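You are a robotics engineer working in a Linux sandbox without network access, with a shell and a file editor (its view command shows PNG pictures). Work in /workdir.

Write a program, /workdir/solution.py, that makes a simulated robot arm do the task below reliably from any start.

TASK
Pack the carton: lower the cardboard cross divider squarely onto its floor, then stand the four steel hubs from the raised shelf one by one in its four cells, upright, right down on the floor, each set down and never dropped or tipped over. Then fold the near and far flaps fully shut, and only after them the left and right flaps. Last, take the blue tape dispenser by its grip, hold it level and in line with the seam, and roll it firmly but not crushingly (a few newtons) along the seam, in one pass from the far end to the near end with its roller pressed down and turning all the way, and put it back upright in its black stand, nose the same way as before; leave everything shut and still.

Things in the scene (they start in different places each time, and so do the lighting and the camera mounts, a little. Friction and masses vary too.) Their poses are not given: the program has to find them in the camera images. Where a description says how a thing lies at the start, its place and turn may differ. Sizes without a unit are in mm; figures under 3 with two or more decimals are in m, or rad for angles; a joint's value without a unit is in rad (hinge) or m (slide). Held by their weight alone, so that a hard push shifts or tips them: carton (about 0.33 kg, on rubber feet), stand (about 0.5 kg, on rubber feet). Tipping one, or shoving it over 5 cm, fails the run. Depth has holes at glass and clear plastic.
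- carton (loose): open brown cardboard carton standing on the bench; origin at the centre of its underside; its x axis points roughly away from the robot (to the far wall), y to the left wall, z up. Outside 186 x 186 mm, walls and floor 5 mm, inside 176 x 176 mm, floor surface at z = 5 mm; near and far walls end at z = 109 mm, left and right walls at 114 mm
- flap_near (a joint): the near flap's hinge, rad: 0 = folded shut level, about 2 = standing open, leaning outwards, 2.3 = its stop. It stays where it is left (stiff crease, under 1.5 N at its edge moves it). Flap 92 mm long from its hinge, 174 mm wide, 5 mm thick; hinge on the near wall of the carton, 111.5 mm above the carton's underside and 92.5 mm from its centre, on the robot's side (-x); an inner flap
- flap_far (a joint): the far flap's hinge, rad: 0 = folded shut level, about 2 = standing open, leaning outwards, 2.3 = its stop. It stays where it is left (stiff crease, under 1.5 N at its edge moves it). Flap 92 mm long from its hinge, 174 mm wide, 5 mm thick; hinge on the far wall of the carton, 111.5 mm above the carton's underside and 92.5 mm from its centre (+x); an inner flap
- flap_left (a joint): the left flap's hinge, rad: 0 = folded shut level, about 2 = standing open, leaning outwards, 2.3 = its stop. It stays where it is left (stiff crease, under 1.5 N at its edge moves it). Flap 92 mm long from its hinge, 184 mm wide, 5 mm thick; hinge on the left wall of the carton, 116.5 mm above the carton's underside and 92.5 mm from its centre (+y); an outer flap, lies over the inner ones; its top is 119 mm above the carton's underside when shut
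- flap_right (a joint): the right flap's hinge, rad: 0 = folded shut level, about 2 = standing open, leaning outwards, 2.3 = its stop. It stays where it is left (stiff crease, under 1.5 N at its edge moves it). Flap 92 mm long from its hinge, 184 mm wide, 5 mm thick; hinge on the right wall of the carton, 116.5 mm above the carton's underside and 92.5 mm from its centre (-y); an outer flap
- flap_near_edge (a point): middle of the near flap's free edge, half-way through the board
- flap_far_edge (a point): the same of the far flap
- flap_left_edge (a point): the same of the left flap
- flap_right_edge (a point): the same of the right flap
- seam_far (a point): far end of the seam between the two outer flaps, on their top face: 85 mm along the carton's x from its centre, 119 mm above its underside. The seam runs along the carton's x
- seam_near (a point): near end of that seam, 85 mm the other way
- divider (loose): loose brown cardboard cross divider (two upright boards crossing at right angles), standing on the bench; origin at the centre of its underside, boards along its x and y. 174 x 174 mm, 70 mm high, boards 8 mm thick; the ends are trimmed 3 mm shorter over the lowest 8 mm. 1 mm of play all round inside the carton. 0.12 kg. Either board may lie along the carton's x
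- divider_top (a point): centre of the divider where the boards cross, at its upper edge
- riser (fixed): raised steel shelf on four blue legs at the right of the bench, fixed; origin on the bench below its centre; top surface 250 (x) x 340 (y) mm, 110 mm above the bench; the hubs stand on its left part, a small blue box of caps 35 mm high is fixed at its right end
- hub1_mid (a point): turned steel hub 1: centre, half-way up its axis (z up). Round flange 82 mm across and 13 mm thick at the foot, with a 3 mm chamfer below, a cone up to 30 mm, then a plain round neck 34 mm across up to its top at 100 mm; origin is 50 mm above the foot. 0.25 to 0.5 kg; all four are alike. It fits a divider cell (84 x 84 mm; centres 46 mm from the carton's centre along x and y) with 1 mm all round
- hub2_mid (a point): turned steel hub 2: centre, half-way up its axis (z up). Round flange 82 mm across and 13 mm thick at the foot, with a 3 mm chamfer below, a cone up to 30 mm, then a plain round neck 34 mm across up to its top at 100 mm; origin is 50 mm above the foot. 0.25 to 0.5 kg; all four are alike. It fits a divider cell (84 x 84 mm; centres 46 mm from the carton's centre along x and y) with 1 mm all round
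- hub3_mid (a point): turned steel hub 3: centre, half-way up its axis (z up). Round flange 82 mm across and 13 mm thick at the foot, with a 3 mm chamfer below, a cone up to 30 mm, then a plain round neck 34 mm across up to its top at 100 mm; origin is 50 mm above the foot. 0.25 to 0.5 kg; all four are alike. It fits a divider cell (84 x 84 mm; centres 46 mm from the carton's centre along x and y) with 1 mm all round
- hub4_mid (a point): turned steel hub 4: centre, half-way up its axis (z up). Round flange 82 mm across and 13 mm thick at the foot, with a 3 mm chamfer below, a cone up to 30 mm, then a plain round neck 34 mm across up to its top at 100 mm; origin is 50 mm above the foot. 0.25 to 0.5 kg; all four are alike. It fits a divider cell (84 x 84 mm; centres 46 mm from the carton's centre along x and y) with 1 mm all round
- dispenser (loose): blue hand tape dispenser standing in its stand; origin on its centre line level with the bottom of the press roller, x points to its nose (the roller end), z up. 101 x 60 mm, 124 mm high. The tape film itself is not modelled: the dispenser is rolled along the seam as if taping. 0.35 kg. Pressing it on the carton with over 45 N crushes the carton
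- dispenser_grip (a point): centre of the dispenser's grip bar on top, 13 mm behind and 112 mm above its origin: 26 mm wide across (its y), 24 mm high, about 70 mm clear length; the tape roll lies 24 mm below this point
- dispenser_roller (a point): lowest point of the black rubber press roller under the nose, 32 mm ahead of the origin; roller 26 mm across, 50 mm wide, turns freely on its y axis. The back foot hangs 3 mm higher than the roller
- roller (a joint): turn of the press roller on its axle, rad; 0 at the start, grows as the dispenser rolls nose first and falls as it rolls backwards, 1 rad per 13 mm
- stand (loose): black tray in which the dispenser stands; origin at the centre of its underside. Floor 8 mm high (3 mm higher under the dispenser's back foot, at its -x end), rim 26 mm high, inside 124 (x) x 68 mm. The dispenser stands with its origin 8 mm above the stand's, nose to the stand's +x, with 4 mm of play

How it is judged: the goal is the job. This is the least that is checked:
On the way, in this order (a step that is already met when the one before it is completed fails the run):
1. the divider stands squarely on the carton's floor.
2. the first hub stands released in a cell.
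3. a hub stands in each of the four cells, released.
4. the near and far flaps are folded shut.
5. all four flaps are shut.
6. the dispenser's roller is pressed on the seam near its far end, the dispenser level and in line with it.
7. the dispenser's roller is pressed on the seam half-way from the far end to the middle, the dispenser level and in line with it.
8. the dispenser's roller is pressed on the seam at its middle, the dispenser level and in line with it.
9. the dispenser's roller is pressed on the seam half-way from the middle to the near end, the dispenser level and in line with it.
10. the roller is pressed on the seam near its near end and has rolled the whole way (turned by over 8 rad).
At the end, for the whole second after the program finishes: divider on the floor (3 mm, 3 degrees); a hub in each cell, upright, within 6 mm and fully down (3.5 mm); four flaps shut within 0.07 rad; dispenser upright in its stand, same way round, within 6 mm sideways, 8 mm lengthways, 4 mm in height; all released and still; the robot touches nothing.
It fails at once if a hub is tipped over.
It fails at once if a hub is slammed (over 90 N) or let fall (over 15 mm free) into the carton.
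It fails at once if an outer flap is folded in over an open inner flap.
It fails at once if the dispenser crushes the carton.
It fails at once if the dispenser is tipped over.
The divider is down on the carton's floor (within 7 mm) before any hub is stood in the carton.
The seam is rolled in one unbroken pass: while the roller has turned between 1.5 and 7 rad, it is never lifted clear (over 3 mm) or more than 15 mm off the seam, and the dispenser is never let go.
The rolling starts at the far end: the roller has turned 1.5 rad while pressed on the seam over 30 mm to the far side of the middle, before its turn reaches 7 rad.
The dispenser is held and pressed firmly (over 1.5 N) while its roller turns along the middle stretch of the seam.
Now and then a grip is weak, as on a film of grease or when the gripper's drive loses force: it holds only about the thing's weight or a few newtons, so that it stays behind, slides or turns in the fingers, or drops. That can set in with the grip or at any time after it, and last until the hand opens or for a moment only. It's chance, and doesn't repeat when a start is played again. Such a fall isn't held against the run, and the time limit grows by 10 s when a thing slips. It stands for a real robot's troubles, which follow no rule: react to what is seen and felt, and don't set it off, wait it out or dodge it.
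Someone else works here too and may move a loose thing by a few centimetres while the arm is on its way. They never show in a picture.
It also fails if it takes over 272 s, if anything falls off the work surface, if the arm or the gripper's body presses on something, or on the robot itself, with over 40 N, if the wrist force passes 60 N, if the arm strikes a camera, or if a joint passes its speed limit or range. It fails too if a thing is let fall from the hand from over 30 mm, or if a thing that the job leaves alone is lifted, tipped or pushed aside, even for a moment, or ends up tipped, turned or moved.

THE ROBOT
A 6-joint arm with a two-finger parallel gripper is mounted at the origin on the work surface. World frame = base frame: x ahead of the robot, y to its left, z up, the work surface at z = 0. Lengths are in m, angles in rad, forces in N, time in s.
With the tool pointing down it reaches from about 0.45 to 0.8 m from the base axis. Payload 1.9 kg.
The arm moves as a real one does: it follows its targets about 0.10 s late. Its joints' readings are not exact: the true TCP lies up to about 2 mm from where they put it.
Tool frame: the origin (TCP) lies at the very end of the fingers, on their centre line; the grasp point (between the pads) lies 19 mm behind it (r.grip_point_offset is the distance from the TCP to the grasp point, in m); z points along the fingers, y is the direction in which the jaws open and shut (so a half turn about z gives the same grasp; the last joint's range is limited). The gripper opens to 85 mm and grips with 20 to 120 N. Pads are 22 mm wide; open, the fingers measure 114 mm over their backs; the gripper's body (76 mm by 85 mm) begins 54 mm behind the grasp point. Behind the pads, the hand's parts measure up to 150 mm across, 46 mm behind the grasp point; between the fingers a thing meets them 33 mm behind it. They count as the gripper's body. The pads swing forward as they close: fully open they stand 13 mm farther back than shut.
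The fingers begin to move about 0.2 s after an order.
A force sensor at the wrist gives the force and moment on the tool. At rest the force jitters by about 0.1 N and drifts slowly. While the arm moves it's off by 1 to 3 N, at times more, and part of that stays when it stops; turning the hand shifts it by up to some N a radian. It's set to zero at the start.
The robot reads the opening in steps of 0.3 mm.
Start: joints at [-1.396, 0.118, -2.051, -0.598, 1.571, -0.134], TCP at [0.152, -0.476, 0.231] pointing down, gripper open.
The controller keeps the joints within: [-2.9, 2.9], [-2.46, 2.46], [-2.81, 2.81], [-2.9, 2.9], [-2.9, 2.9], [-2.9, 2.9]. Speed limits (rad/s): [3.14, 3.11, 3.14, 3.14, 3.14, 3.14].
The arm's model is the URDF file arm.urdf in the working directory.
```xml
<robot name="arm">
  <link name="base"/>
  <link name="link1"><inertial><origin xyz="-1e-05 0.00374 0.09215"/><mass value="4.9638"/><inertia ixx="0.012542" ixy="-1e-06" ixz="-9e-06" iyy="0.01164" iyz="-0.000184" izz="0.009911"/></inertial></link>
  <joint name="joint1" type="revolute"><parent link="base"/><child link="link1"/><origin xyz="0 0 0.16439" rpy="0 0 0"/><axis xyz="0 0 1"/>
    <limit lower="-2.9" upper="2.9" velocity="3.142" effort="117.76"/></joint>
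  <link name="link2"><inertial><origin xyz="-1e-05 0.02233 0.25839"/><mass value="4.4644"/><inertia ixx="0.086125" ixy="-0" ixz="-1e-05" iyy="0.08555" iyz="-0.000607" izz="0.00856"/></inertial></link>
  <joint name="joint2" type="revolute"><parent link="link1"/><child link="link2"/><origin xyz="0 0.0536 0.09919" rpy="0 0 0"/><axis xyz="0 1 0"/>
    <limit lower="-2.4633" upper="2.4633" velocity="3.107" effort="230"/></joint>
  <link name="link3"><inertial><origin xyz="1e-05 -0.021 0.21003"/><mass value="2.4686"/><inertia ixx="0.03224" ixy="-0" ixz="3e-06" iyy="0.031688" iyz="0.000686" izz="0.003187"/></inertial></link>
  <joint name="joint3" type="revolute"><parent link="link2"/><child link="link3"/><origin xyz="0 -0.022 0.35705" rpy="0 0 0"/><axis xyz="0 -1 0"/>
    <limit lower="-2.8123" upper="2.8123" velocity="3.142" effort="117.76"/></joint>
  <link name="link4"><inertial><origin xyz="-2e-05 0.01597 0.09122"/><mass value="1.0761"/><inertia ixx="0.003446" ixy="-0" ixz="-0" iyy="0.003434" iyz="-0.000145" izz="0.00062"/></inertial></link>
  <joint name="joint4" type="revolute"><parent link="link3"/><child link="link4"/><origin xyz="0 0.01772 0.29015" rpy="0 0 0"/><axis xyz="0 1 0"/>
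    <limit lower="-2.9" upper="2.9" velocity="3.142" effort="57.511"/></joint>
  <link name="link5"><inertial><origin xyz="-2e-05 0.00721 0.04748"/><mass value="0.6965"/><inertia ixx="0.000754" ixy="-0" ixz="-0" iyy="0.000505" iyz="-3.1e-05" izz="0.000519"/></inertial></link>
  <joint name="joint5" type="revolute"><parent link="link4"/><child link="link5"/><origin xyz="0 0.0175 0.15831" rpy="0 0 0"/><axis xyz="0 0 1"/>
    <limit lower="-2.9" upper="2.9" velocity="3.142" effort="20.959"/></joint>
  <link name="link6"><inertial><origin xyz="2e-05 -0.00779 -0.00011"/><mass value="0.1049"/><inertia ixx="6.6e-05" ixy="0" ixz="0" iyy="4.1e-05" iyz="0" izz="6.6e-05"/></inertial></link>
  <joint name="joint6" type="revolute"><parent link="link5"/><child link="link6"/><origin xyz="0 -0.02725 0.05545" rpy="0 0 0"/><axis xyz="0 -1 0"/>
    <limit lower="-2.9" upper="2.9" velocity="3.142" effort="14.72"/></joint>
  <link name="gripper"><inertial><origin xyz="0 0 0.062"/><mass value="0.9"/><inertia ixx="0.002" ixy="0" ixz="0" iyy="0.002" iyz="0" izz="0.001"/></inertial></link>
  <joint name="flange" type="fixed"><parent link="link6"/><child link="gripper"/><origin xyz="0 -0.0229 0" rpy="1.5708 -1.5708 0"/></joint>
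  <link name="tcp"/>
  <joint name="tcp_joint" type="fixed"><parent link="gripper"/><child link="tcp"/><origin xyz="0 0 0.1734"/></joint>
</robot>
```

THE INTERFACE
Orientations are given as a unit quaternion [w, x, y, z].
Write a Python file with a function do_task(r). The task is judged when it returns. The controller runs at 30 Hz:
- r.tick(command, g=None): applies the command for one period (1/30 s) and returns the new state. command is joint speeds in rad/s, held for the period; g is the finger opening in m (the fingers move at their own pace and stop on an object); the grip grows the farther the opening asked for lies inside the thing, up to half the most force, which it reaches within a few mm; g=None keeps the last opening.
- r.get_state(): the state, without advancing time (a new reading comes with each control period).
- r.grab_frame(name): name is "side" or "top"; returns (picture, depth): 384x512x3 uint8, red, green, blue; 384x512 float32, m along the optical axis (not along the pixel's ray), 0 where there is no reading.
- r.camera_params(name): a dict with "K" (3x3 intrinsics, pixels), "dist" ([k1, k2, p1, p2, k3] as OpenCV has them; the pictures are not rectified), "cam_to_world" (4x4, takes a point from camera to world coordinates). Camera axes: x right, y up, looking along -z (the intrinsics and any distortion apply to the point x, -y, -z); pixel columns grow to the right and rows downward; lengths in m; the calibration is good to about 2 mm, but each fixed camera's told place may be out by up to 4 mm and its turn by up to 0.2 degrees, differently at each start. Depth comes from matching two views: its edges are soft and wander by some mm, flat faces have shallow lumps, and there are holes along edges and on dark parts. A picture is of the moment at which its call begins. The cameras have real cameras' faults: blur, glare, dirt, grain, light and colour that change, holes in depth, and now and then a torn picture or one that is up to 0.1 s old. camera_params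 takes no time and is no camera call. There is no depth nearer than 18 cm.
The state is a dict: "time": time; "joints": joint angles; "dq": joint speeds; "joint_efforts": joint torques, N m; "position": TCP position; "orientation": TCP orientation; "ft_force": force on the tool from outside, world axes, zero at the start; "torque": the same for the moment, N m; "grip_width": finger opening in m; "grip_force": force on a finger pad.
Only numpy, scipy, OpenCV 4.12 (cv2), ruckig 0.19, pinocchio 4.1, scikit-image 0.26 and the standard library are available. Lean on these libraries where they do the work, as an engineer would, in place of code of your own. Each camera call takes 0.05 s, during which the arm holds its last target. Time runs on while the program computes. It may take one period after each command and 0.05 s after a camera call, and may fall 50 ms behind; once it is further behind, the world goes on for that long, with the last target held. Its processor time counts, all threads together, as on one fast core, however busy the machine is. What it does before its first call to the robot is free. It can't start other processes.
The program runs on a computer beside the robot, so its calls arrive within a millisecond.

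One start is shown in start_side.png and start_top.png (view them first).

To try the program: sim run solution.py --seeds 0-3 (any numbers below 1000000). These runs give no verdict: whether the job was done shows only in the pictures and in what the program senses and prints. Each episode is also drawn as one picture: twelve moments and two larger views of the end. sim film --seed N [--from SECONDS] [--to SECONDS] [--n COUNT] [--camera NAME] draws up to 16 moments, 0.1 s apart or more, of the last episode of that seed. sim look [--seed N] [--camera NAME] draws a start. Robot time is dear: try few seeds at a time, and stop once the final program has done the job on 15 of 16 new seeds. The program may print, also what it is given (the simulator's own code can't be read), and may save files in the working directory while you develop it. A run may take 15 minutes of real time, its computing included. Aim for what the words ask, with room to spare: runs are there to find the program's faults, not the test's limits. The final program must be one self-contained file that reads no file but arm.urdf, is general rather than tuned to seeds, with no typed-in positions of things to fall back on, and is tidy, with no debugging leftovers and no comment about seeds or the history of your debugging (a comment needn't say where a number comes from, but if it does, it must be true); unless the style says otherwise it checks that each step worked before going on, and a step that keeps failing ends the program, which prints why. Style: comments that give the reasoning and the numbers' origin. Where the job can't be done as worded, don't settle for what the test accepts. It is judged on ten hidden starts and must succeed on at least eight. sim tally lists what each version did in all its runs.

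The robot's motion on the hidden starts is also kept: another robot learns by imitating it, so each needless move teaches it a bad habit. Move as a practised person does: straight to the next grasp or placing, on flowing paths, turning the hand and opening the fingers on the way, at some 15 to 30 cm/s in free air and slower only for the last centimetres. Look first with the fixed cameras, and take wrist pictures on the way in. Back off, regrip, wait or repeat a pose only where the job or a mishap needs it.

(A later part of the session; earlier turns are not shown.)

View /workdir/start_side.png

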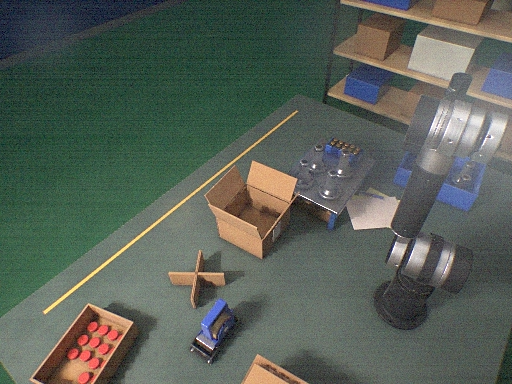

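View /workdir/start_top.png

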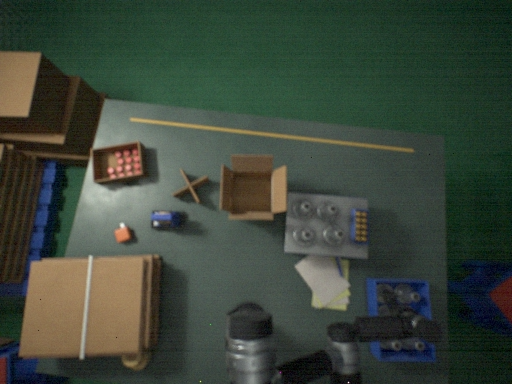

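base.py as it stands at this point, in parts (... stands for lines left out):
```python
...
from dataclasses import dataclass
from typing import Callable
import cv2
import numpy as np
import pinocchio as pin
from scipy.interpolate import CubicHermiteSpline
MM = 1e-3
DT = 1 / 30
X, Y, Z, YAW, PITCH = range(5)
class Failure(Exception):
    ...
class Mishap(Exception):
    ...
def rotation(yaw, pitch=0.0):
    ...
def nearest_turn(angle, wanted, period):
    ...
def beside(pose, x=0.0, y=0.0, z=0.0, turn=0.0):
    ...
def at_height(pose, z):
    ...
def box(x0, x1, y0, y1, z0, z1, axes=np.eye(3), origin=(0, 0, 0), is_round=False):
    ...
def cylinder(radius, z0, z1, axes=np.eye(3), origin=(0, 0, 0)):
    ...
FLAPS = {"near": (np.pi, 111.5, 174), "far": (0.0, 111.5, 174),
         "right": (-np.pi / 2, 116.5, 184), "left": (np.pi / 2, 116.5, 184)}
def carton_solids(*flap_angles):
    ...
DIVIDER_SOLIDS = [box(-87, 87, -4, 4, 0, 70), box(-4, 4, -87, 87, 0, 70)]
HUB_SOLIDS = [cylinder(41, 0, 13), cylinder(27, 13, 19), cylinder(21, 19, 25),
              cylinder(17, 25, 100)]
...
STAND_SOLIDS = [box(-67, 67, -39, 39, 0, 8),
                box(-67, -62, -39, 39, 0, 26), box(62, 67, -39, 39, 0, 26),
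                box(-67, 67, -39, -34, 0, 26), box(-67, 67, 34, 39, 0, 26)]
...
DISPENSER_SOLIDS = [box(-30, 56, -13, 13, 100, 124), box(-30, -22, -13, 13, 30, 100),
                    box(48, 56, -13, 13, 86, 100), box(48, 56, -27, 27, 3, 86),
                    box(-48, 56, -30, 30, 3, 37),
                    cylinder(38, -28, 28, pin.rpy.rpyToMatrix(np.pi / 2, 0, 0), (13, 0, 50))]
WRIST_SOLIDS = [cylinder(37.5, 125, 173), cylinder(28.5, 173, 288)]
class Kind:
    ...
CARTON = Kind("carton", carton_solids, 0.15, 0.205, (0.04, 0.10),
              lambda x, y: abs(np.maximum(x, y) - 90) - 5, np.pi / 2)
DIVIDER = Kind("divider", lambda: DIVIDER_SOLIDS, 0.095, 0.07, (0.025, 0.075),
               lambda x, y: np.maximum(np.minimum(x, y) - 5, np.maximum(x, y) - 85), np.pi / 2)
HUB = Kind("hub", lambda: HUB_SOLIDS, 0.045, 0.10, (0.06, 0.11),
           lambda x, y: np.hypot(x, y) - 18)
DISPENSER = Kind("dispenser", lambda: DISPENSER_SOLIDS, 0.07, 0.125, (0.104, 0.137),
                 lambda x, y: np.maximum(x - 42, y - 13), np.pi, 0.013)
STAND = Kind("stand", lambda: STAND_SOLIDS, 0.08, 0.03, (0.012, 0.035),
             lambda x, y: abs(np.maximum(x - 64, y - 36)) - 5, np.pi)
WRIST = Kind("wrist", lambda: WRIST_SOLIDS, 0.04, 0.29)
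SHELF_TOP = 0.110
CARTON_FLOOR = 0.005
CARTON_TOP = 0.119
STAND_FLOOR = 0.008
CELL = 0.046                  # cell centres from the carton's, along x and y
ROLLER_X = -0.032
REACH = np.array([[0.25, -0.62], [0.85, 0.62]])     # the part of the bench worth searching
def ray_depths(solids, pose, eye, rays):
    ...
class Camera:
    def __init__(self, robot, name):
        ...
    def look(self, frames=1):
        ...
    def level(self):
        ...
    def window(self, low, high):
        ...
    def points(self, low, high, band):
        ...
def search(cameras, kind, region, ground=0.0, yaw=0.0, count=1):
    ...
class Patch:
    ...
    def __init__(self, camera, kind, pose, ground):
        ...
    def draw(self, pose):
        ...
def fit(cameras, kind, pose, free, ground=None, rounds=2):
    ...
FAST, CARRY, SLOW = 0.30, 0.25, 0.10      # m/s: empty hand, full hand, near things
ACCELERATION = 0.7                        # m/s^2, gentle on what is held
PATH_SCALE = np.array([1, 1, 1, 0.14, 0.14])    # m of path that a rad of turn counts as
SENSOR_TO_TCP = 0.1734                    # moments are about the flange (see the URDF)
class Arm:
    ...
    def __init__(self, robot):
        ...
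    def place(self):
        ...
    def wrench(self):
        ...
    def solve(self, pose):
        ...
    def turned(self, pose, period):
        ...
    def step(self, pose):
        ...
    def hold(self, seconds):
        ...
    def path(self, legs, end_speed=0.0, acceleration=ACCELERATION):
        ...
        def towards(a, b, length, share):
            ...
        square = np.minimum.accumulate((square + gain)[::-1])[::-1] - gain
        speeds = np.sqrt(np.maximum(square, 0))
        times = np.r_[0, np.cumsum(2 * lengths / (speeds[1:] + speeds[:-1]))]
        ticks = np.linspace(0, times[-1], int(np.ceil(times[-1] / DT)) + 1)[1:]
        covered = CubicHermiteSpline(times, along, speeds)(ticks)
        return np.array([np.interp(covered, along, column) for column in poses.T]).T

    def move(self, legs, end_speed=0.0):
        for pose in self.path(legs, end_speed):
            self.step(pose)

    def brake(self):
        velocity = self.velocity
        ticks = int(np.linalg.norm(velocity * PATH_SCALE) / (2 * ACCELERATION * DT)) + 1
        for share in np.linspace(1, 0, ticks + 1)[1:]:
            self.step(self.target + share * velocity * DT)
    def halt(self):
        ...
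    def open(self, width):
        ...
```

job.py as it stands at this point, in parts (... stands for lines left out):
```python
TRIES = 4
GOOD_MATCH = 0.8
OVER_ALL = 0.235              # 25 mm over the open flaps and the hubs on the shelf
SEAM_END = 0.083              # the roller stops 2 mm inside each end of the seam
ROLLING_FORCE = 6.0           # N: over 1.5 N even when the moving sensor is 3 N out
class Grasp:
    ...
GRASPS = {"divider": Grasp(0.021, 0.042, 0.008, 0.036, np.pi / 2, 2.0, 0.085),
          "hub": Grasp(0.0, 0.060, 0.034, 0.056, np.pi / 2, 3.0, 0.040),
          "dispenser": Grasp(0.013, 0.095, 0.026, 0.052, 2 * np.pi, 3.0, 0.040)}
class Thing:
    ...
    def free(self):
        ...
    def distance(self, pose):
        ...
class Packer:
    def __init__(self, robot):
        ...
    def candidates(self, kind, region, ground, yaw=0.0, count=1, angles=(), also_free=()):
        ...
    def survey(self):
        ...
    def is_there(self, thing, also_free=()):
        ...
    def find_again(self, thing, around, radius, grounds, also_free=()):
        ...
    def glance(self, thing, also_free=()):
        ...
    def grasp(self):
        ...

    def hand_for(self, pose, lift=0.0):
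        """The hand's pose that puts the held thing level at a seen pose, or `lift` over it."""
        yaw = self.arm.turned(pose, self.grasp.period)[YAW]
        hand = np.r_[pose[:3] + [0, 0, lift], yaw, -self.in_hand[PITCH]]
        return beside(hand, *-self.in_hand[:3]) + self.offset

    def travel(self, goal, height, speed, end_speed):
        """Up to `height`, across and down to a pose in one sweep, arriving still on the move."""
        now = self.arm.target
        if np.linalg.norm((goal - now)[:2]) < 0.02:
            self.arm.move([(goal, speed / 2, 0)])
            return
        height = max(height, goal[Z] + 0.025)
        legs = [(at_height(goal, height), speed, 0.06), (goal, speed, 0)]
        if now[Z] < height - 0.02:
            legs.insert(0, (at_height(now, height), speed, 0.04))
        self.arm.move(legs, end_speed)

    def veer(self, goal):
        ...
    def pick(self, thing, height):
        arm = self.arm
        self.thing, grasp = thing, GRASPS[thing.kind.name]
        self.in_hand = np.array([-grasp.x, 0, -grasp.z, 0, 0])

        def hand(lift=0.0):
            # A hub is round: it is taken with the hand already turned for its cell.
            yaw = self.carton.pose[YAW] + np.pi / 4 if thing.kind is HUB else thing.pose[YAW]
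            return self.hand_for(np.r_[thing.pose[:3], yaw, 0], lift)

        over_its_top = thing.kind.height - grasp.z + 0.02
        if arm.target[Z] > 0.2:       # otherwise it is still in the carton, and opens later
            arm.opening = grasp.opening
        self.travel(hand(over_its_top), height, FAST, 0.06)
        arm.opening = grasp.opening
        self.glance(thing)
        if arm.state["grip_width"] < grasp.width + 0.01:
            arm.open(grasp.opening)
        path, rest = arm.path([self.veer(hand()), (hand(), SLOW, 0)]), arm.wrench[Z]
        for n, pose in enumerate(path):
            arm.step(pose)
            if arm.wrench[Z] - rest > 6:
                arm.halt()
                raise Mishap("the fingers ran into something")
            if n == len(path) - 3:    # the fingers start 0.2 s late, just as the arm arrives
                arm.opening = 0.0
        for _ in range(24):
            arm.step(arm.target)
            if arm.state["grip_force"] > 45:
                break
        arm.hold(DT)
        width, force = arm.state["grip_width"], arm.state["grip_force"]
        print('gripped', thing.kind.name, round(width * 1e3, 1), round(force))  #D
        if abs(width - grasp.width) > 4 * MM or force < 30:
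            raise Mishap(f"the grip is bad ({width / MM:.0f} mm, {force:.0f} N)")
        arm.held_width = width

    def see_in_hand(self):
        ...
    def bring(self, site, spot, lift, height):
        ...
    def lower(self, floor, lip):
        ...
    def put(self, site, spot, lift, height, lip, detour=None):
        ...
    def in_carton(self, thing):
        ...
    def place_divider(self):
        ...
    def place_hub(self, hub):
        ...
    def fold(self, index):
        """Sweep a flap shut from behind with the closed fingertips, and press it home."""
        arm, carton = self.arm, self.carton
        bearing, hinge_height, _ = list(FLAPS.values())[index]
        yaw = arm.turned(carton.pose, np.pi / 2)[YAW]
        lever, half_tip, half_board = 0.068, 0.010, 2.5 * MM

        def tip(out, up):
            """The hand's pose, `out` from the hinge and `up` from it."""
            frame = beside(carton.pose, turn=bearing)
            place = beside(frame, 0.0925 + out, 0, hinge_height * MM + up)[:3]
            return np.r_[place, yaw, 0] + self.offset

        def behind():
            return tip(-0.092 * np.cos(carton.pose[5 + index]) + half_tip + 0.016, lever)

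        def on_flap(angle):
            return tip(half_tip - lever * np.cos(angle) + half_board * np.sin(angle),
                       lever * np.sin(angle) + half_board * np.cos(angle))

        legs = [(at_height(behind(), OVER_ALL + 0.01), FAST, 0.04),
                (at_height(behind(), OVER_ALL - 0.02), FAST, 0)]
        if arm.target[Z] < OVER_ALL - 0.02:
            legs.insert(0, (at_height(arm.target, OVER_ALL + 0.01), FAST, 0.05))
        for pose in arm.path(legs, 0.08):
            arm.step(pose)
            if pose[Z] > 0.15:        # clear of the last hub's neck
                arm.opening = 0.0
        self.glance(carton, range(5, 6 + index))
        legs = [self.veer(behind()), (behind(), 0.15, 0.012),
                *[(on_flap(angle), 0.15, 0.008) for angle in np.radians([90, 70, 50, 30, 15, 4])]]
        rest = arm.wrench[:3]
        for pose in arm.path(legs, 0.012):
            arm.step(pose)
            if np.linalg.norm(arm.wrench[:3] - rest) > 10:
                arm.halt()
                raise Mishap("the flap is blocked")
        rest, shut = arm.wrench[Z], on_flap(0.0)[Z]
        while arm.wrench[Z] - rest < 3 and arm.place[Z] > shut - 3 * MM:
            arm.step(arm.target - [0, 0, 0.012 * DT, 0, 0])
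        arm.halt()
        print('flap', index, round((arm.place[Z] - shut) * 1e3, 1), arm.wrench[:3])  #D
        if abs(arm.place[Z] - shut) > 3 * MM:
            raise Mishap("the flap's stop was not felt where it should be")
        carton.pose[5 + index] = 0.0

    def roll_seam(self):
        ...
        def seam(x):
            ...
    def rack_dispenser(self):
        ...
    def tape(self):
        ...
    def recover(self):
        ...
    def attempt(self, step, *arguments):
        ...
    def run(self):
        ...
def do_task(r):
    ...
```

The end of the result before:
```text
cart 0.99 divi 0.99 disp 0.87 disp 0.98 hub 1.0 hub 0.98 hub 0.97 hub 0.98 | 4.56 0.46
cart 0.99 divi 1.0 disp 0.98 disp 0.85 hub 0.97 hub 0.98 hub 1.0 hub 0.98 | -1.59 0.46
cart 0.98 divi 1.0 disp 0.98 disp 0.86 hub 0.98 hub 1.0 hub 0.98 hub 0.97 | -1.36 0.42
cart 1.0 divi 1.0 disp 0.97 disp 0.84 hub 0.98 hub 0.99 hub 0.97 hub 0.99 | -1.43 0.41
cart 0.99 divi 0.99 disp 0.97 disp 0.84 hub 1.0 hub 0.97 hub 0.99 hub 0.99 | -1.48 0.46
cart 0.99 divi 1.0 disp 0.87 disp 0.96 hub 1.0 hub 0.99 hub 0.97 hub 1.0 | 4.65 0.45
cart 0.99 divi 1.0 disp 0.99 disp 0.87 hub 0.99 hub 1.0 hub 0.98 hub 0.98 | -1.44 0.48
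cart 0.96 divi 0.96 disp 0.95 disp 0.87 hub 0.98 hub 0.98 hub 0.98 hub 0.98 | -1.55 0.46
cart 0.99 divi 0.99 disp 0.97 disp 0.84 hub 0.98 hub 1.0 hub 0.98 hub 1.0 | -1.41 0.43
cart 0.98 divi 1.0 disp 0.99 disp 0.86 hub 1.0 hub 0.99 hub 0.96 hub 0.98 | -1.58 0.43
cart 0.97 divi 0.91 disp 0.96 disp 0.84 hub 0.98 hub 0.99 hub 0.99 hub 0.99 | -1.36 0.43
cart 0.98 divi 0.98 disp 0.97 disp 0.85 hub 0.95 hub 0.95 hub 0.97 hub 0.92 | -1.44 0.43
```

```bash
cd /workdir; cat > ed.py <<'E'
class Ed:
    def __init__(s,f): s.f=f; s.s=open(f).read()
    def rep(s,a,b):
        assert s.s.count(a)==1,(s.s.count(a),a)
        s.s=s.s.replace(a,b); open(s.f,'w').write(s.s)
    def between(s,a,b,new):
        i=s.s.index(a); j=s.s.index(b,i) if b else len(s.s)
        s.s=s.s[:i]+new+s.s[j:]; open(s.f,'w').write(s.s)
E
python3 - <<'E'
from ed import Ed
b=Ed('base.py'); j=Ed('job.py')
b.rep('''    def move(self, legs, end_speed=0.0):
        for pose in self.path(legs, end_speed):
            self.step(pose)
''','''    def move(self, legs, end_speed=0.0, opening=None):
        """Follow a path, and change the fingers' opening once well on the way."""
        start = self.target
        for pose in self.path(legs, end_speed):
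            self.step(pose)
            if opening is not None and np.linalg.norm((pose - start)[:3]) > 0.08:
                self.opening = opening
''')
j.rep('def travel(self, goal, height, speed, end_speed):','def travel(self, goal, height, speed, end_speed, opening=None):')
j.rep('self.arm.move(legs, end_speed)','self.arm.move(legs, end_speed, opening)')
j.between('        if arm.target[Z] > 0.2:       # oth','        arm.opening = grasp.opening\n        self.glance','''        self.travel(hand(over_its_top), height, FAST, 0.06, grasp.opening)
''')
j.between('        for pose in arm.path(legs, 0.08):','        self.glance(carton','''        arm.move(legs, 0.08, opening=0.0)
''')
E
cat > go.sh <<'E'
rm -f data/run_*; cat base.py job.py log.py > dev.py; sim run dev.py --seeds $1 > out_$1.txt 2>&1
E
time sh go.sh 1-4; grep -v cand out_1-4.txt
```

```text
seed 1: ran (85.23 s, 0.35 s of it while the program computed)
  peaks (forces smoothed over 0.04 s; joint_speed as a share of its limit): {'wrist_N': 18.51, 'joint_speed': 0.45}
  printed:
    4.2   wrist [1.29 1.57 1.41] 0.95
    4.2   check divider [-0.39 -1.45 -1.24] [] 0.99
    5.2 gripped divider 6.7 59
    7.7   wrist [2.65 0.27 1.61] 0.91
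    7.7   check carton [ 0.31 -0.06  0.57] [2.02 1.98 2.04 1.92] 0.96
    7.7   in hand divider [-1.46  0.87 -0.38] 1.9 0.98 world [0.68 1.56] 0 0 58
    9.1   bump 100.5 [-0.3   0.42  2.69] [-0.17  0.01 -0.02] [-0.2   2.39]
    9.2   bump 99.9 [0.2  0.9  5.11] [-0.39  0.05  0.01] [0.79 5.51]
    9.4   bump 99.9 [0.94 0.47 4.73] [-0.34  0.    0.08] [0.95 4.47]
    9.6   bump 100.0 [ 1.64 -0.97  3.37] [-0.28 -0.04  0.13] [1.12 2.34]
    10.5   bump 95.3 [-2.29 -0.59  4.31] [ 0.06 -0.34 -0.03] [-6.3  -1.26]
    10.7   bump 95.0 [1.94 0.21 2.22] [ 0.   -0.26 -0.02] [-1.1  0.2]
    11.1   bump 95.4 [ 2.13 -1.05  2.03] [ 0.03 -0.13 -0.06] [ 0.56 -1.38]
    11.3   bump 95.2 [ 2.51 -1.48  2.76] [ 0.06 -0.14 -0.06] [ 0.84 -2.16]
    14.0   down 0.0 [-4.77  0.43  7.89] bumps 8
    14.0   ended off [-0.18  1.57]
    16.4   wrist [ 3.29 -1.56  2.42] 0.9
    16.4   check hub [ 1.56 -1.75  0.  ] [] 0.96
    17.6 gripped hub 32.8 61
    19.8   wrist [1.38 1.1  1.06] 0.91
    19.8   check carton [2.3  0.3  0.01] [2.02 1.98 2.04 1.92] 0.96
    19.8   in hand hub [-1.89 -1.39  0.42] 0.8 0.94 world [0.02 2.35] 0 0 60
    21.4   bump 66.6 [-1.5   0.89  4.32] [-0.18 -0.02  0.01] [-2.02  5.44]
    23.7   down 0.2 [-2.74  0.25  7.84] bumps 1
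    23.7   ended off [-0.54  0.89]
    26.4   wrist [ 3.24 -1.71  1.43] 0.91
    26.4   check hub [-1.22  0.59  0.  ] [] 0.98
    27.6 gripped hub 32.8 59
    29.8   wrist [0.43 0.66 1.25] 0.91
    29.8   check carton [ 2.55  3.22 -0.31] [2.02 1.98 2.04 1.92] 0.96
    29.8   in hand hub [-1.46 -2.67 -2.62] 0.3 0.92 world [-1.26  2.77] 0 -0.6 60
    31.4   bump 67.4 [-2.53  1.78  8.22] [-0.21 -0.   -0.05] [-2.64  7.08]
    31.5   bump 67.4 [-0.27 -1.56  7.13] [-0.22 -0.06 -0.05] [-1.8   3.85]
    33.7   down 0.9 [-1.6   0.13  6.01] bumps 2
    33.7   ended off [-0.69  1.83]
    36.5   wrist [ 4.08 -2.83  0.18] 0.9
    36.5   check hub [-0.01  0.98  0.  ] [] 0.99
    37.7 gripped hub 32.8 61
    40.0   wrist [2.17 0.47 2.37] 0.89
    40.0   check carton [-1.55  1.96 -0.3 ] [2.02 1.98 2.04 1.92] 0.95
    40.0   in hand hub [ 0.06 -1.82  0.59] 0.5 0.95 world [-1.48  1.05] 0 0 60
    43.0   down 0.6 [-2.35  4.04  3.16] bumps 0
    43.0   ended off [0.54 4.38]
    45.9   wrist [ 4.31 -5.72  2.82] 0.87
    45.9   check hub [ 1.64 -1.44  0.  ] [] 0.98
    47.0 gripped hub 32.8 61
    49.4   wrist [3.21 0.45 1.19] 0.89
    49.4   check carton [ 4.92 -1.53  0.89] [2.02 1.98 2.04 1.92] 0.96
    49.4   in hand hub [-1.94  1.37 -1.1 ] -0.3 0.95 world [2.27 0.7 ] 0 0 60
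    51.0   bump 67.1 [-2.16 -0.33  4.09] [ 0.03 -0.17 -0.01] [-6.35 -0.98]
    51.1   bump 66.9 [-3.49  1.55  4.11] [ 0.03 -0.16  0.07] [-7.6   0.83]
    53.4   down 1.0 [-1.06  1.37  3.48] bumps 2
    53.4   ended off [-2.   -0.02]
    55.5   wrist [3.43 1.4  2.76] 0.93
    55.5   check carton [-0.92 -3.94  0.33] [2.01 1.98 2.04 1.92] 0.96
    57.6 flap 0 0.3 [-9.96  0.87 11.94]
    59.3   wrist [ 3.12 -0.29  1.57] 0.92
    59.3   check carton [-0.16 -0.19 -0.1 ] [-0.    1.97  2.04  1.92] 0.98
    61.3 flap 1 0.3 [-8.62  1.73 12.02]
    63.0   wrist [ 3.17 -0.19  2.57] 0.9
    63.0   check carton [ 0.08 -0.6  -0.12] [-0.02  0.01  2.03  1.92] 0.98
    65.0 flap 2 0.5 [-10.26   2.5   14.34]
    66.7   wrist [1.87 1.16 0.34] 0.93
    66.7   check carton [0.31 1.26 0.48] [0.02 0.01 0.01 1.88] 0.98
    68.7 flap 3 0.5 [-11.82   1.04  16.27]
    70.5   wrist [0.78 1.48 0.97] 0.94
    70.5   check dispenser [0.4  0.45 0.54] [] 0.94
    71.6 gripped dispenser 25.0 62
    74.5   wrist [3.73 0.85 1.44] 0.91
    74.5   check carton [ 0.65 -0.5  -0.06] [0.02 0.01 0.01 0.  ] 0.98
    74.5   in hand dispenser [ 2.33 -0.65 -0.27] -0.1 0.93 world [ 2.4  -0.28] 0 0 67
    75.3 touch [0.46 0.04 1.99]
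    78.8 press [ 4.4  4.6  4.6  6.8 11.6  9.1  8.4  7.4  6.1  4.3  3.6  3.   3.1  2.2  2.7  2.9  3.   3.9  4.6  4.9  5.5  5.7  6.4  6.6  7.6  6.7  7.8  7.2  7.7  7.1  7.2  6.7  5.8  6.   5.7  6.   5.7  5.7  6.6
      5.8  5.6  5.6  5.7  5.2  5.6  5.5  6.3  6.7  6.7  6.1  6.1  6.1  6.1] [ 0.1  -0.66 -0.67]
    81.4   wrist [0.72 1.64 0.7 ] 0.95
    81.4   check stand [0.63 0.57 0.35] [] 0.93
    81.4   in hand dispenser [-0.73  0.69 -1.67] 0.4 0.93 world [0.7  0.72] 0 0 67
    82.9   down 2.1 [-1.16  0.12  5.81] bumps 0
    82.9   ended off [0.72 0.38]
seed 2: ran (88.43 s, 0.38 s of it while the program computed)
  peaks (forces smoothed over 0.04 s; joint_speed as a share of its limit): {'wrist_N': 16.77, 'joint_speed': 0.5}; upsets: ['divider was moved 19 mm at 4.4 s']
  printed:
    4.8   wrist [-2.29  0.92  0.81] 0.97
    4.8   check divider [ 8.25 -6.7  -0.07] [] 0.5
    4.9 The divider has been moved.
    6.3 gripped divider 6.7 59
    9.0   wrist [-0.39  0.74  0.29] 0.93
    9.0   check carton [-0.16 -0.45  0.18] [2.01 2.11 2.1  1.97] 0.96
    9.0   in hand divider [-1.18  0.84  0.24] 0.8 0.98 world [0.98 1.07] 0 0 58
    12.7   down 0.2 [-5.68 -1.12 10.71] bumps 0
    12.7   ended off [-0.    0.01]
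    15.9   wrist [ 1.47 -1.77  1.41] 0.89
    15.9   check hub [-0.18 -1.24  0.  ] [] 0.97
    17.0 gripped hub 32.8 60
    20.2   wrist [0.6  0.19 1.08] 0.91
    20.2   check carton [ 0.43 -0.31  0.12] [2.01 2.11 2.1  1.97] 0.94
    20.2   in hand hub [-2.36 -0.72 -0.4 ] 1.0 0.96 world [1.41 2.03] 0 0 60
    23.3   down 0.1 [-3.65 -0.99  7.93] bumps 0
    23.3   ended off [0.46 0.01]
    26.8   wrist [ 2.45 -2.73  1.19] 0.89
    26.8   check hub [ 0.27 -1.73  0.  ] [] 0.96
    27.9 gripped hub 32.8 61
    31.1   wrist [0.36 0.52 0.66] 0.93
    31.1   check carton [ 3.58  3.02 -0.12] [2.01 2.11 2.1  1.97] 0.96
    31.1   in hand hub [ 0.92  0.1  -1.11] -1.2 0.93 world [-0.66 -0.65] 0 0 60
    34.0   down 1.7 [-0.98 -2.39  3.19] bumps 0
    34.0   ended off [-0.21 -0.62]
    37.8   wrist [ 1.84 -4.31  3.  ] 0.91
    37.8   check hub [-0.83 -2.05  0.  ] [] 0.95
    38.9 gripped hub 32.8 61
    42.1   wrist [0.55 0.88 1.41] 0.91
    42.1   check carton [-0.26  2.95 -0.86] [2.01 2.11 2.1  1.97] 0.95
    42.1   in hand hub [-1.65 -0.92 -0.51] -2.6 0.95 world [0.73 1.75] 0 0 61
    43.8   bump 66.8 [-3.11 -0.04  5.61] [ 0.12 -0.02  0.01] [-3.6  -2.98]
    43.9   bump 66.5 [-5.26  0.78  4.67] [0.27 0.2  0.02] [-0.23 -5.97]
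    44.1   bump 66.4 [-1.53  2.56  3.3 ] [0.17 0.08 0.02] [ 0.5  -1.69]
    46.1   down 2.9 [0.16 3.22 3.06] bumps 3
    46.1   ended off [-2.67 -1.67]
    49.6   wrist [ 1.59 -4.    2.64] 0.89
    49.6   check hub [0.69 0.8  0.  ] [] 0.98
    50.8 gripped hub 32.8 60
    54.1   wrist [0.08 0.43 1.55] 0.92
    54.1   check carton [ 0.48 -2.21 -0.48] [2.01 2.11 2.1  1.97] 0.94
    54.1   in hand hub [-1.38 -1.96 -0.38] 0.7 0.94 world [-0.09  2.39] 0 0 60
    57.1   down 0.2 [-0.15  0.32  4.03] bumps 0
    57.1   ended off [-0.07 -0.02]
    59.3   wrist [0.04 0.64 1.5 ] 0.95
    59.3   check carton [-0.07 -2.34 -0.01] [2.   2.11 2.1  1.97] 0.96
    61.4 flap 0 0.2 [-8.34 -0.44 13.97]
    63.2   wrist [0.36 0.73 1.89] 0.91
    63.2   check carton [0.4  0.19 0.11] [0.01 2.1  2.1  1.97] 0.98
    65.3 flap 1 0.3 [-8.63 -1.85 11.23]
    66.9   wrist [ 1.46 -0.58  1.31] 0.92
    66.9   check carton [-0.35 -0.05 -0.04] [0.01 0.01 2.12 1.97] 0.99
    69.0 flap 2 0.5 [-10.27  -0.94  14.28]
    70.7   wrist [-0.28  0.72  1.5 ] 0.94
    70.7   check carton [-0.77 -0.72 -0.13] [-0.   -0.01  0.01  1.99] 0.99
    72.8 flap 3 0.5 [-9.86 -2.03 13.2 ]
    74.3   wrist [-0.33  0.62  0.59] 0.97
    74.3   check dispenser [ 0.65 -0.    0.22] [] 0.97
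    75.3 gripped dispenser 25.0 62
    78.1   wrist [0.82 1.04 0.23] 0.9
    78.1   check carton [1.22 0.44 0.03] [-0.   -0.01  0.01  0.  ] 0.99
    78.1   in hand dispenser [5.37 0.96 1.37] -2.1 0.93 world [5.45 0.19] 0 0 61
    79.1 touch [ 0.45 -0.02  0.21]
    82.6 press [ 4.6  4.7  4.7  7.1 11.7  8.9  8.   7.2  5.4  4.1  4.5  4.   3.7  3.3  2.8  2.4  2.6  4.   4.7  5.   5.6  5.9  5.9  6.   6.5  6.3  7.6  7.6  6.8  6.8  7.1  7.1  7.7  6.4  6.4  6.6  5.7  4.8  5.5
      5.8  5.2  5.1  5.5  6.1  5.9  5.5  6.1  6.5  6.5  6.3  5.9  6.   6. ] [ 0.03  0.22 -0.69]
    84.5   wrist [-1.83 -0.02  1.72] 0.97
    84.5   check stand [0.89 0.06 0.19] [] 0.92
    84.5   in hand dispenser [-3.79 -1.31  0.08] -0.8 0.94 world [-1.58  3.69] 0 0 61
    86.1   down 0.5 [-1.79 -0.43  3.97] bumps 0
    86.1   ended off [-0.   -0.01]
seed 3: ran (114.08 s, 0.33 s of it while the program computed)
  peaks (forces smoothed over 0.04 s; joint_speed as a share of its limit): {'wrist_N': 19.02, 'joint_speed': 0.45}; upsets: ['divider was moved 25 mm at 3.5 s']
  printed:
    4.6   wrist [-1.79 -0.78  0.39] 0.96
    4.6   check divider [-6.44  4.4  -0.17] [] 0.16
    4.8 The divider has been moved.
    6.3 gripped divider 6.7 58
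    9.9   wrist [ 1.2  -2.96  1.01] 0.91
    9.9   check carton [-0.32 -0.69 -0.08] [2.05 2.08 2.11 1.92] 0.97
    9.9   in hand divider [-0.17  1.15 -0.65] 3.7 0.99 world [1.15 0.19] 0 0 58
    11.2   bump 100.5 [-0.29  0.72  2.69] [-0.21 -0.03  0.01] [-0.63  3.22]
    11.4   bump 100.0 [-0.44  1.1   4.74] [-0.39 -0.03 -0.02] [-0.85  5.65]
    11.6   bump 100.3 [0.04 0.13 2.91] [-0.2  -0.1   0.04] [-1.13  2.45]
    14.5   down -0.4 [-6.12  1.94 10.89] bumps 3
    14.5   ended off [-0.78  2.88]
    17.0   wrist [ 1.64 -5.05  1.7 ] 0.91
    17.0   check hub [ 0.75 -0.05  0.  ] [] 0.95
    18.2 gripped hub 32.8 61
    20.5   wrist [ 0.36 -1.33  1.18] 0.91
    20.5   check carton [0.72 0.03 0.43] [2.05 2.08 2.11 1.92] 0.95
    20.5   in hand hub [ 1.81  1.24 -3.36] -3.8 0.94 world [-0.37 -2.16] 0 0 63
    23.3   bump 3.7 [-5.43  1.29 15.55] [ 0.07  0.07 -0.01] [-3.58 -0.55]
    23.4   bump 3.7 [-1.83 -0.1  10.02] [0.31 0.41 0.  ] [ 8.34 -7.92]
    23.6   bump 3.8 [1.01 0.3  4.94] [ 0.14  0.3  -0.03] [ 8.5  -3.28]
    23.8   bump 3.8 [3.07 1.47 8.34] [0.01 0.31 0.01] [10.7   1.23]
    23.9   not down 3.8
    25.6   wrist [ 0.71 -0.85  1.14] 0.9
    25.6   check carton [-0.37 -0.17  0.  ] [2.05 2.08 2.11 1.92] 0.95
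    25.6   in hand hub [-0.66 -0.1  -4.08] -2.5 0.96 world [0.38 0.54] 0 0 63
    28.4   bump 3.7 [-5.52 -0.32 16.51] [0.2  0.01 0.03] [-5.17 -5.34]
    28.6   bump 3.7 [-2.89  1.4   9.42] [0.19 0.32 0.02] [ 5.05 -3.36]
    28.7   bump 3.8 [0.6  0.87 9.32] [ 0.09  0.31 -0.04] [ 8.35 -1.34]
    28.9   bump 3.8 [0.47 0.94 9.24] [ 0.11  0.29 -0.05] [ 7.75 -1.86]
    29.1   not down 3.7
    30.7   wrist [ 0.1 -1.1  0.4] 0.91
    30.7   check carton [ 0.94  0.17 -0.04] [2.05 2.08 2.11 1.92] 0.95
    30.7   in hand hub [ 0.66  0.6  -2.11] -1.9 0.95 world [-0.02 -0.89] 0 0 63
    33.5   bump 3.7 [-5.93  2.48 17.06] [ 0.02 -0.04 -0.01] [-6.94  2.  ]
    33.7   bump 3.7 [-1.92  2.19  9.36] [-0.03  0.27 -0.  ] [4.88 2.85]
    33.8   bump 3.9 [ 1.23 -0.09  3.96] [-0.06  0.07  0.02] [2.94 1.53]
    34.0   bump 3.8 [ 2.52 -0.04  7.23] [-0.1   0.13  0.01] [5.8  2.59]
    34.2   not down 3.8
    35.8   wrist [ 0.59 -1.54  1.48] 0.91
    35.8   check carton [-0.57  0.24  0.13] [2.05 2.08 2.11 1.92] 0.95
    35.8   in hand hub [-1.77 -0.46 -4.37] -0.7 0.95 world [0.89 1.6 ] 0 0 63
    38.6   bump 3.7 [-5.59  1.7  15.89] [ 0.02  0.04 -0.02] [-4.54  1.3 ]
    38.8   bump 3.8 [-1.55  0.38  8.67] [0.09 0.28 0.  ] [ 5.4 -1.8]
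    39.0   bump 3.9 [ 0.9  -0.76  3.41] [0.01 0.05 0.02] [ 2.17 -0.9 ]
    39.1   bump 3.8 [ 2.74 -0.31  7.95] [-0.07  0.16  0.02] [6.84 1.38]
    39.3   not down 3.8
    39.3 Mishap in place_hub: the hub will not go down.
    42.3   in hand hub [ 1.14  0.58 -5.08] -3.3 0.99 world [ 0.58 -1.14] 0 0 63
    43.5   down -1.5 [-0.8   0.47  4.54] bumps 0
    43.5   ended off [ 0. -0.]
    44.8   wrist [ 1.36 -4.48  0.71] 0.9
    44.8   check hub [-0.08  1.08  0.  ] [] 0.95
    46.0 gripped hub 32.8 61
    48.3   wrist [ 0.04 -1.49  0.84] 0.91
    48.3   check carton [0.4  0.62 0.25] [2.05 2.08 2.11 1.92] 0.96
    48.3   in hand hub [-0.67  1.29 -1.44] -0.5 0.95 world [ 1.39 -0.4 ] 0 0 60
    51.3   down 0.9 [-2.38  0.28  6.1 ] bumps 0
    51.3   ended off [-0.72 -2.61]
    54.2   wrist [ 1.34 -6.1   3.4 ] 0.86
    54.2   check hub [-0.29 -0.7   0.  ] [] 0.98
    55.3 gripped hub 32.8 60
    57.7   wrist [ 0.33 -1.54  0.02] 0.91
    57.7   check carton [ 0.65  1.27 -0.15] [2.05 2.08 2.11 1.92] 0.97
    57.7   in hand hub [-1.43  1.08  0.98] -0.4 0.91 world [1.77 0.31] 0 -0.6 60
    59.3   bump 67.2 [-1.93 -2.3   4.96] [ 0.04 -0.2   0.02] [-6.86 -3.24]
    59.4   bump 66.9 [ 0.28 -2.61  3.42] [-0.07 -0.23 -0.03] [-5.49 -0.97]
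    61.6   down 0.5 [-0.74  0.23  5.26] bumps 2
    61.6   ended off [-1.81 -2.25]
    64.7   wrist [ 1.44 -7.03  2.06] 0.89
    64.7   check hub [-0.5  -1.07  0.  ] [] 0.96
    65.8 gripped hub 32.8 60
    68.4   wrist [ 0.69 -3.5   1.43] 0.9
    68.4   check carton [-2.55  1.35  0.31] [2.05 2.08 2.11 1.92] 0.96
    68.4   in hand hub [-0.91  1.31 -0.47] -0.0 0.96 world [ 1.57 -0.24] 0 0 60
    70.0   bump 66.9 [-4.73 -0.21  5.8 ] [ 0.21 -0.05  0.03] [-6.06 -5.36]
    72.1   down 1.5 [-3.32  1.77  3.55] bumps 1
    72.1   ended off [3.61 0.18]
    74.9   wrist [ 1.44 -6.79  1.72] 0.9
    74.9   check hub [1.14 0.02 0.  ] [] 0.95
    76.0 gripped hub 32.8 60
    78.5   wrist [ 0.32 -3.55  1.68] 0.9
    78.5   check carton [ 5.27 -2.7  -0.04] [2.05 2.08 2.11 1.92] 0.95
    78.5   in hand hub [0.65 1.09 1.5 ] -0.8 0.95 world [ 0.35 -1.21] 0 0 60
    81.7   down 0.2 [-0.33  0.71  4.63] bumps 0
    81.7   ended off [-0.13  0.04]
    83.8   wrist [ 1.71 -3.16  1.8 ] 0.92
    83.8   check carton [ 0.13 -2.    0.33] [2.07 2.08 2.11 1.92] 0.96
    86.0 flap 0 0.4 [-4.89  0.96 10.69]
    87.7   wrist [ 0.55 -3.48  1.54] 0.9
    87.7   check carton [-1.03 -0.14  0.15] [0.02 2.09 2.11 1.92] 0.98
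    89.8 flap 1 0.3 [-8.51  3.64 12.38]
    91.4   wrist [ 2.98 -5.82  2.13] 0.9
    91.4   check carton [ 0.75 -1.53  0.02] [ 0.   -0.04  2.06  1.92] 0.97
    93.5 flap 2 0.5 [-10.28   4.71  15.15]
    95.2   wrist [ 0.5  -2.89  1.99] 0.94
    95.2   check carton [0.72 1.03 0.76] [-0.   -0.03 -0.01  1.93] 0.98
    97.2 flap 3 0.4 [-11.31   3.4   16.58]
    99.1   wrist [-0.99 -0.82  0.7 ] 0.98
    99.1   check dispenser [ 0.48  0.44 -0.9 ] [] 0.96
    100.1 gripped dispenser 25.0 61
    103.1   wrist [ 1.42 -1.49  0.48] 0.9
    103.1   check carton [ 0.25  0.05 -0.63] [-0.   -0.03 -0.01  0.  ] 0.98
    103.1   in hand dispenser [1.14 2.46 1.73] 2.5 0.9 world [1.   2.52] 0 -0.6 60
    104.2 touch [ 0.49 -0.13 -0.38]
    107.7 press [ 4.6  4.5  4.6  6.8 11.3  9.3  8.5  7.   6.6  5.3  3.9  3.6  3.4  2.8  2.5  2.7  3.6  2.9  3.8  4.9  4.9  5.6  6.2  6.9  6.9  6.6  6.8  7.3  7.3  7.8  7.   7.4  6.5  6.9  6.6  5.6  6.2  6.   5.2
      5.8  5.7  6.2  5.8  6.2  5.8  5.5  4.2  5.8  5.8  5.7  6.2  6.4  6.4] [ 0.07 -1.47 -0.63]
    110.1   wrist [-1.4  -1.19  0.48] 0.97
    110.1   check stand [1.24 0.1  0.83] [] 0.92
    110.1   in hand dispenser [ 1.3  -1.55  1.01] -0.2 0.94 world [-1.26 -1.58] 0 0 60
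    111.8   down 0.0 [-1.18  0.6   4.96] bumps 0
    111.8   ended off [-0.02 -0.01]
seed 4: ran (84.08 s, 0.33 s of it while the program computed)
  peaks (forces smoothed over 0.04 s; joint_speed as a share of its limit): {'wrist_N': 16.52, 'joint_speed': 0.48}
  printed:
    4.6   wrist [0.06 2.23 0.02] 0.98
    4.6   check divider [-0.28  0.26 -0.05] [] 0.99
    5.7 gripped divider 6.7 59
    9.1   wrist [2.27 1.19 1.49] 0.92
    9.1   check carton [ 0.56 -0.58 -0.47] [2.05 1.98 2.06 1.94] 0.96
    9.1   in hand divider [-0.86  0.34  0.63] 2.6 0.98 world [0.44 0.82] 0 0 58
    10.4   bump 100.5 [-0.1   0.82  2.11] [-0.25  0.07 -0.02] [0.68 3.74]
    10.6   bump 99.9 [0.27 0.83 4.54] [-0.39  0.07 -0.01] [1.08 5.37]
    11.5   bump 95.5 [-1.23 -0.01  2.18] [-0.05 -0.2  -0.02] [-3.59  0.63]
    11.6   bump 95.1 [ 0.36 -0.13  2.15] [-0.03 -0.24 -0.01] [-2.42  0.2 ]
    14.4   down -0.1 [-4.42  0.53  8.83] bumps 4
    14.4   ended off [-1.62  2.38]
    16.8   wrist [2.98 0.93 2.37] 0.9
    16.8   check hub [-0.03  1.46  0.  ] [] 0.93
    17.9 gripped hub 32.8 60
    20.1   wrist [3.03 1.38 1.09] 0.92
    20.1   check carton [ 0.13 -0.85  0.48] [2.05 1.98 2.06 1.94] 0.94
    20.1   in hand hub [3.32 1.98 0.19] -2.5 1.0 world [ 3.6 -1.4] 0 0 60
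    23.1   down 0.5 [-0.48 -1.38  3.38] bumps 0
    23.1   ended off [-0.14  0.12]
    25.8   wrist [ 2.95 -0.16  0.76] 0.9
    25.8   check hub [-1.14 -0.89  0.  ] [] 0.99
    26.9 gripped hub 32.8 60
    29.1   wrist [1.45 2.22 0.99] 0.93
    29.1   check carton [ 3.9   3.22 -0.43] [2.05 1.98 2.06 1.94] 0.95
    29.1   in hand hub [-3.74  1.69 -1.29] 1.0 1.0 world [-1.    3.98] 0 0 60
    32.1   down 1.1 [-1.72 -0.64  5.34] bumps 0
    32.1   ended off [-0.01  0.01]
    35.0   wrist [ 3.73 -1.96  2.  ] 0.9
    35.0   check hub [0.94 0.62 0.  ] [] 0.96
    36.1 gripped hub 32.8 61
    38.4   wrist [1.91 1.61 0.76] 0.9
    38.4   check carton [0.04 1.23 0.7 ] [2.05 1.98 2.06 1.94] 0.95
    38.4   in hand hub [-0.97 -0.56  1.31] -4.5 0.99 world [-1.04  0.42] 0 0 61
    40.0   bump 66.8 [-0.93 -0.67  5.22] [0.04 0.13 0.06] [ 2.3  -1.66]
    40.2   bump 66.2 [ 0.63 -0.51  9.1 ] [ 0.23  0.05 -0.01] [ 1.78 -6.14]
    42.1   down 2.2 [-1.25  0.69  3.02] bumps 2
    42.1   ended off [ 0.05 -1.3 ]
    44.9   wrist [ 3.91 -2.52  1.92] 0.88
    44.9   check hub [-0.83 -1.35  0.  ] [] 0.99
    46.0 gripped hub 32.8 60
    48.4   wrist [3.37 1.42 1.61] 0.92
    48.4   check carton [ 3.72 -4.73 -0.39] [2.05 1.98 2.06 1.94] 0.94
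    48.4   in hand hub [-1.66  1.15 -0.18] -2.5 0.99 world [-0.14  2.02] 0 0 60
    51.3   down 1.8 [-1.2   1.45  3.58] bumps 0
    51.3   ended off [-0.01 -0.18]
    53.5   wrist [2.99 1.94 1.64] 0.93
    53.5   check carton [-0.39 -2.52  0.62] [2.02 1.98 2.06 1.94] 0.96
    55.6 flap 0 0.3 [-10.31   0.62  11.68]
    57.3   wrist [2.27 0.85 1.37] 0.91
    57.3   check carton [-0.73 -0.69  0.14] [0.03 1.99 2.06 1.94] 0.96
    59.4 flap 1 0.3 [-8.61  1.95 11.21]
    61.0   wrist [3.31 0.84 1.08] 0.91
    61.0   check carton [ 0.44  0.14 -0.11] [-0.   -0.    2.07  1.94] 0.97
    63.1 flap 2 0.5 [-10.16   1.44  13.76]
    64.8   wrist [1.85 1.68 1.15] 0.93
    64.8   check carton [ 0.39  0.09 -0.13] [-0.02  0.    0.02  1.91] 0.99
    66.7 flap 3 0.5 [-9.78  0.57 12.86]
    68.7   wrist [0.82 2.23 0.81] 0.94
    68.7   check dispenser [-0.58  0.55 -0.29] [] 0.93
    69.7 gripped dispenser 25.0 61
    72.8   wrist [2.38 1.35 1.06] 0.92
    72.8   check carton [0.5  0.09 0.32] [-0.02  0.    0.02  0.  ] 0.98
    72.8   in hand dispenser [ 6.93 -0.7   2.88] -1.6 0.96 world [ 6.81 -1.44] 0 0 61
    73.9 touch [ 0.5  -0.09 -0.66]
    77.4 press [ 4.2  4.1  4.   7.3 12.   9.7  9.   7.8  6.8  4.9  3.9  3.5  2.8  3.1  2.7  1.7  2.   2.5  3.8  4.4  4.8  5.2  5.6  5.7  6.9  8.   7.9  7.5  7.1  7.3  7.5  7.6  6.9  6.7  5.6  5.5  6.   6.4  6.4
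      5.4  6.4  4.9  5.4  5.7  5.3  5.9  5.8  5.4  5.7  5.8  5.7  6.3  6.3] [-0.19 -1.81 -0.73]
    80.0   wrist [0.05 2.67 0.6 ] 0.95
    80.0   check stand [ 1.87 -0.85  2.69] [] 0.92
    80.0   in hand dispenser [-4.98  2.45  1.8 ] -0.7 0.93 world [2.78 4.8 ] 0 0 61
    81.8   down -0.3 [-1.07 -0.42  3.7 ] bumps 0
    81.8   ended off [-0.03 -0.04]
seed 1 drawn, picture: /workdir/pics/film_20_1.png
seed 2 drawn, picture: /workdir/pics/film_20_2.png
seed 3 drawn, picture: /workdir/pics/film_20_3.png
seed 4 drawn, picture: /workdir/pics/film_20_4.png
4 run

real	2m27.327s
user	0m0.038s
sys	0m0.011s
```

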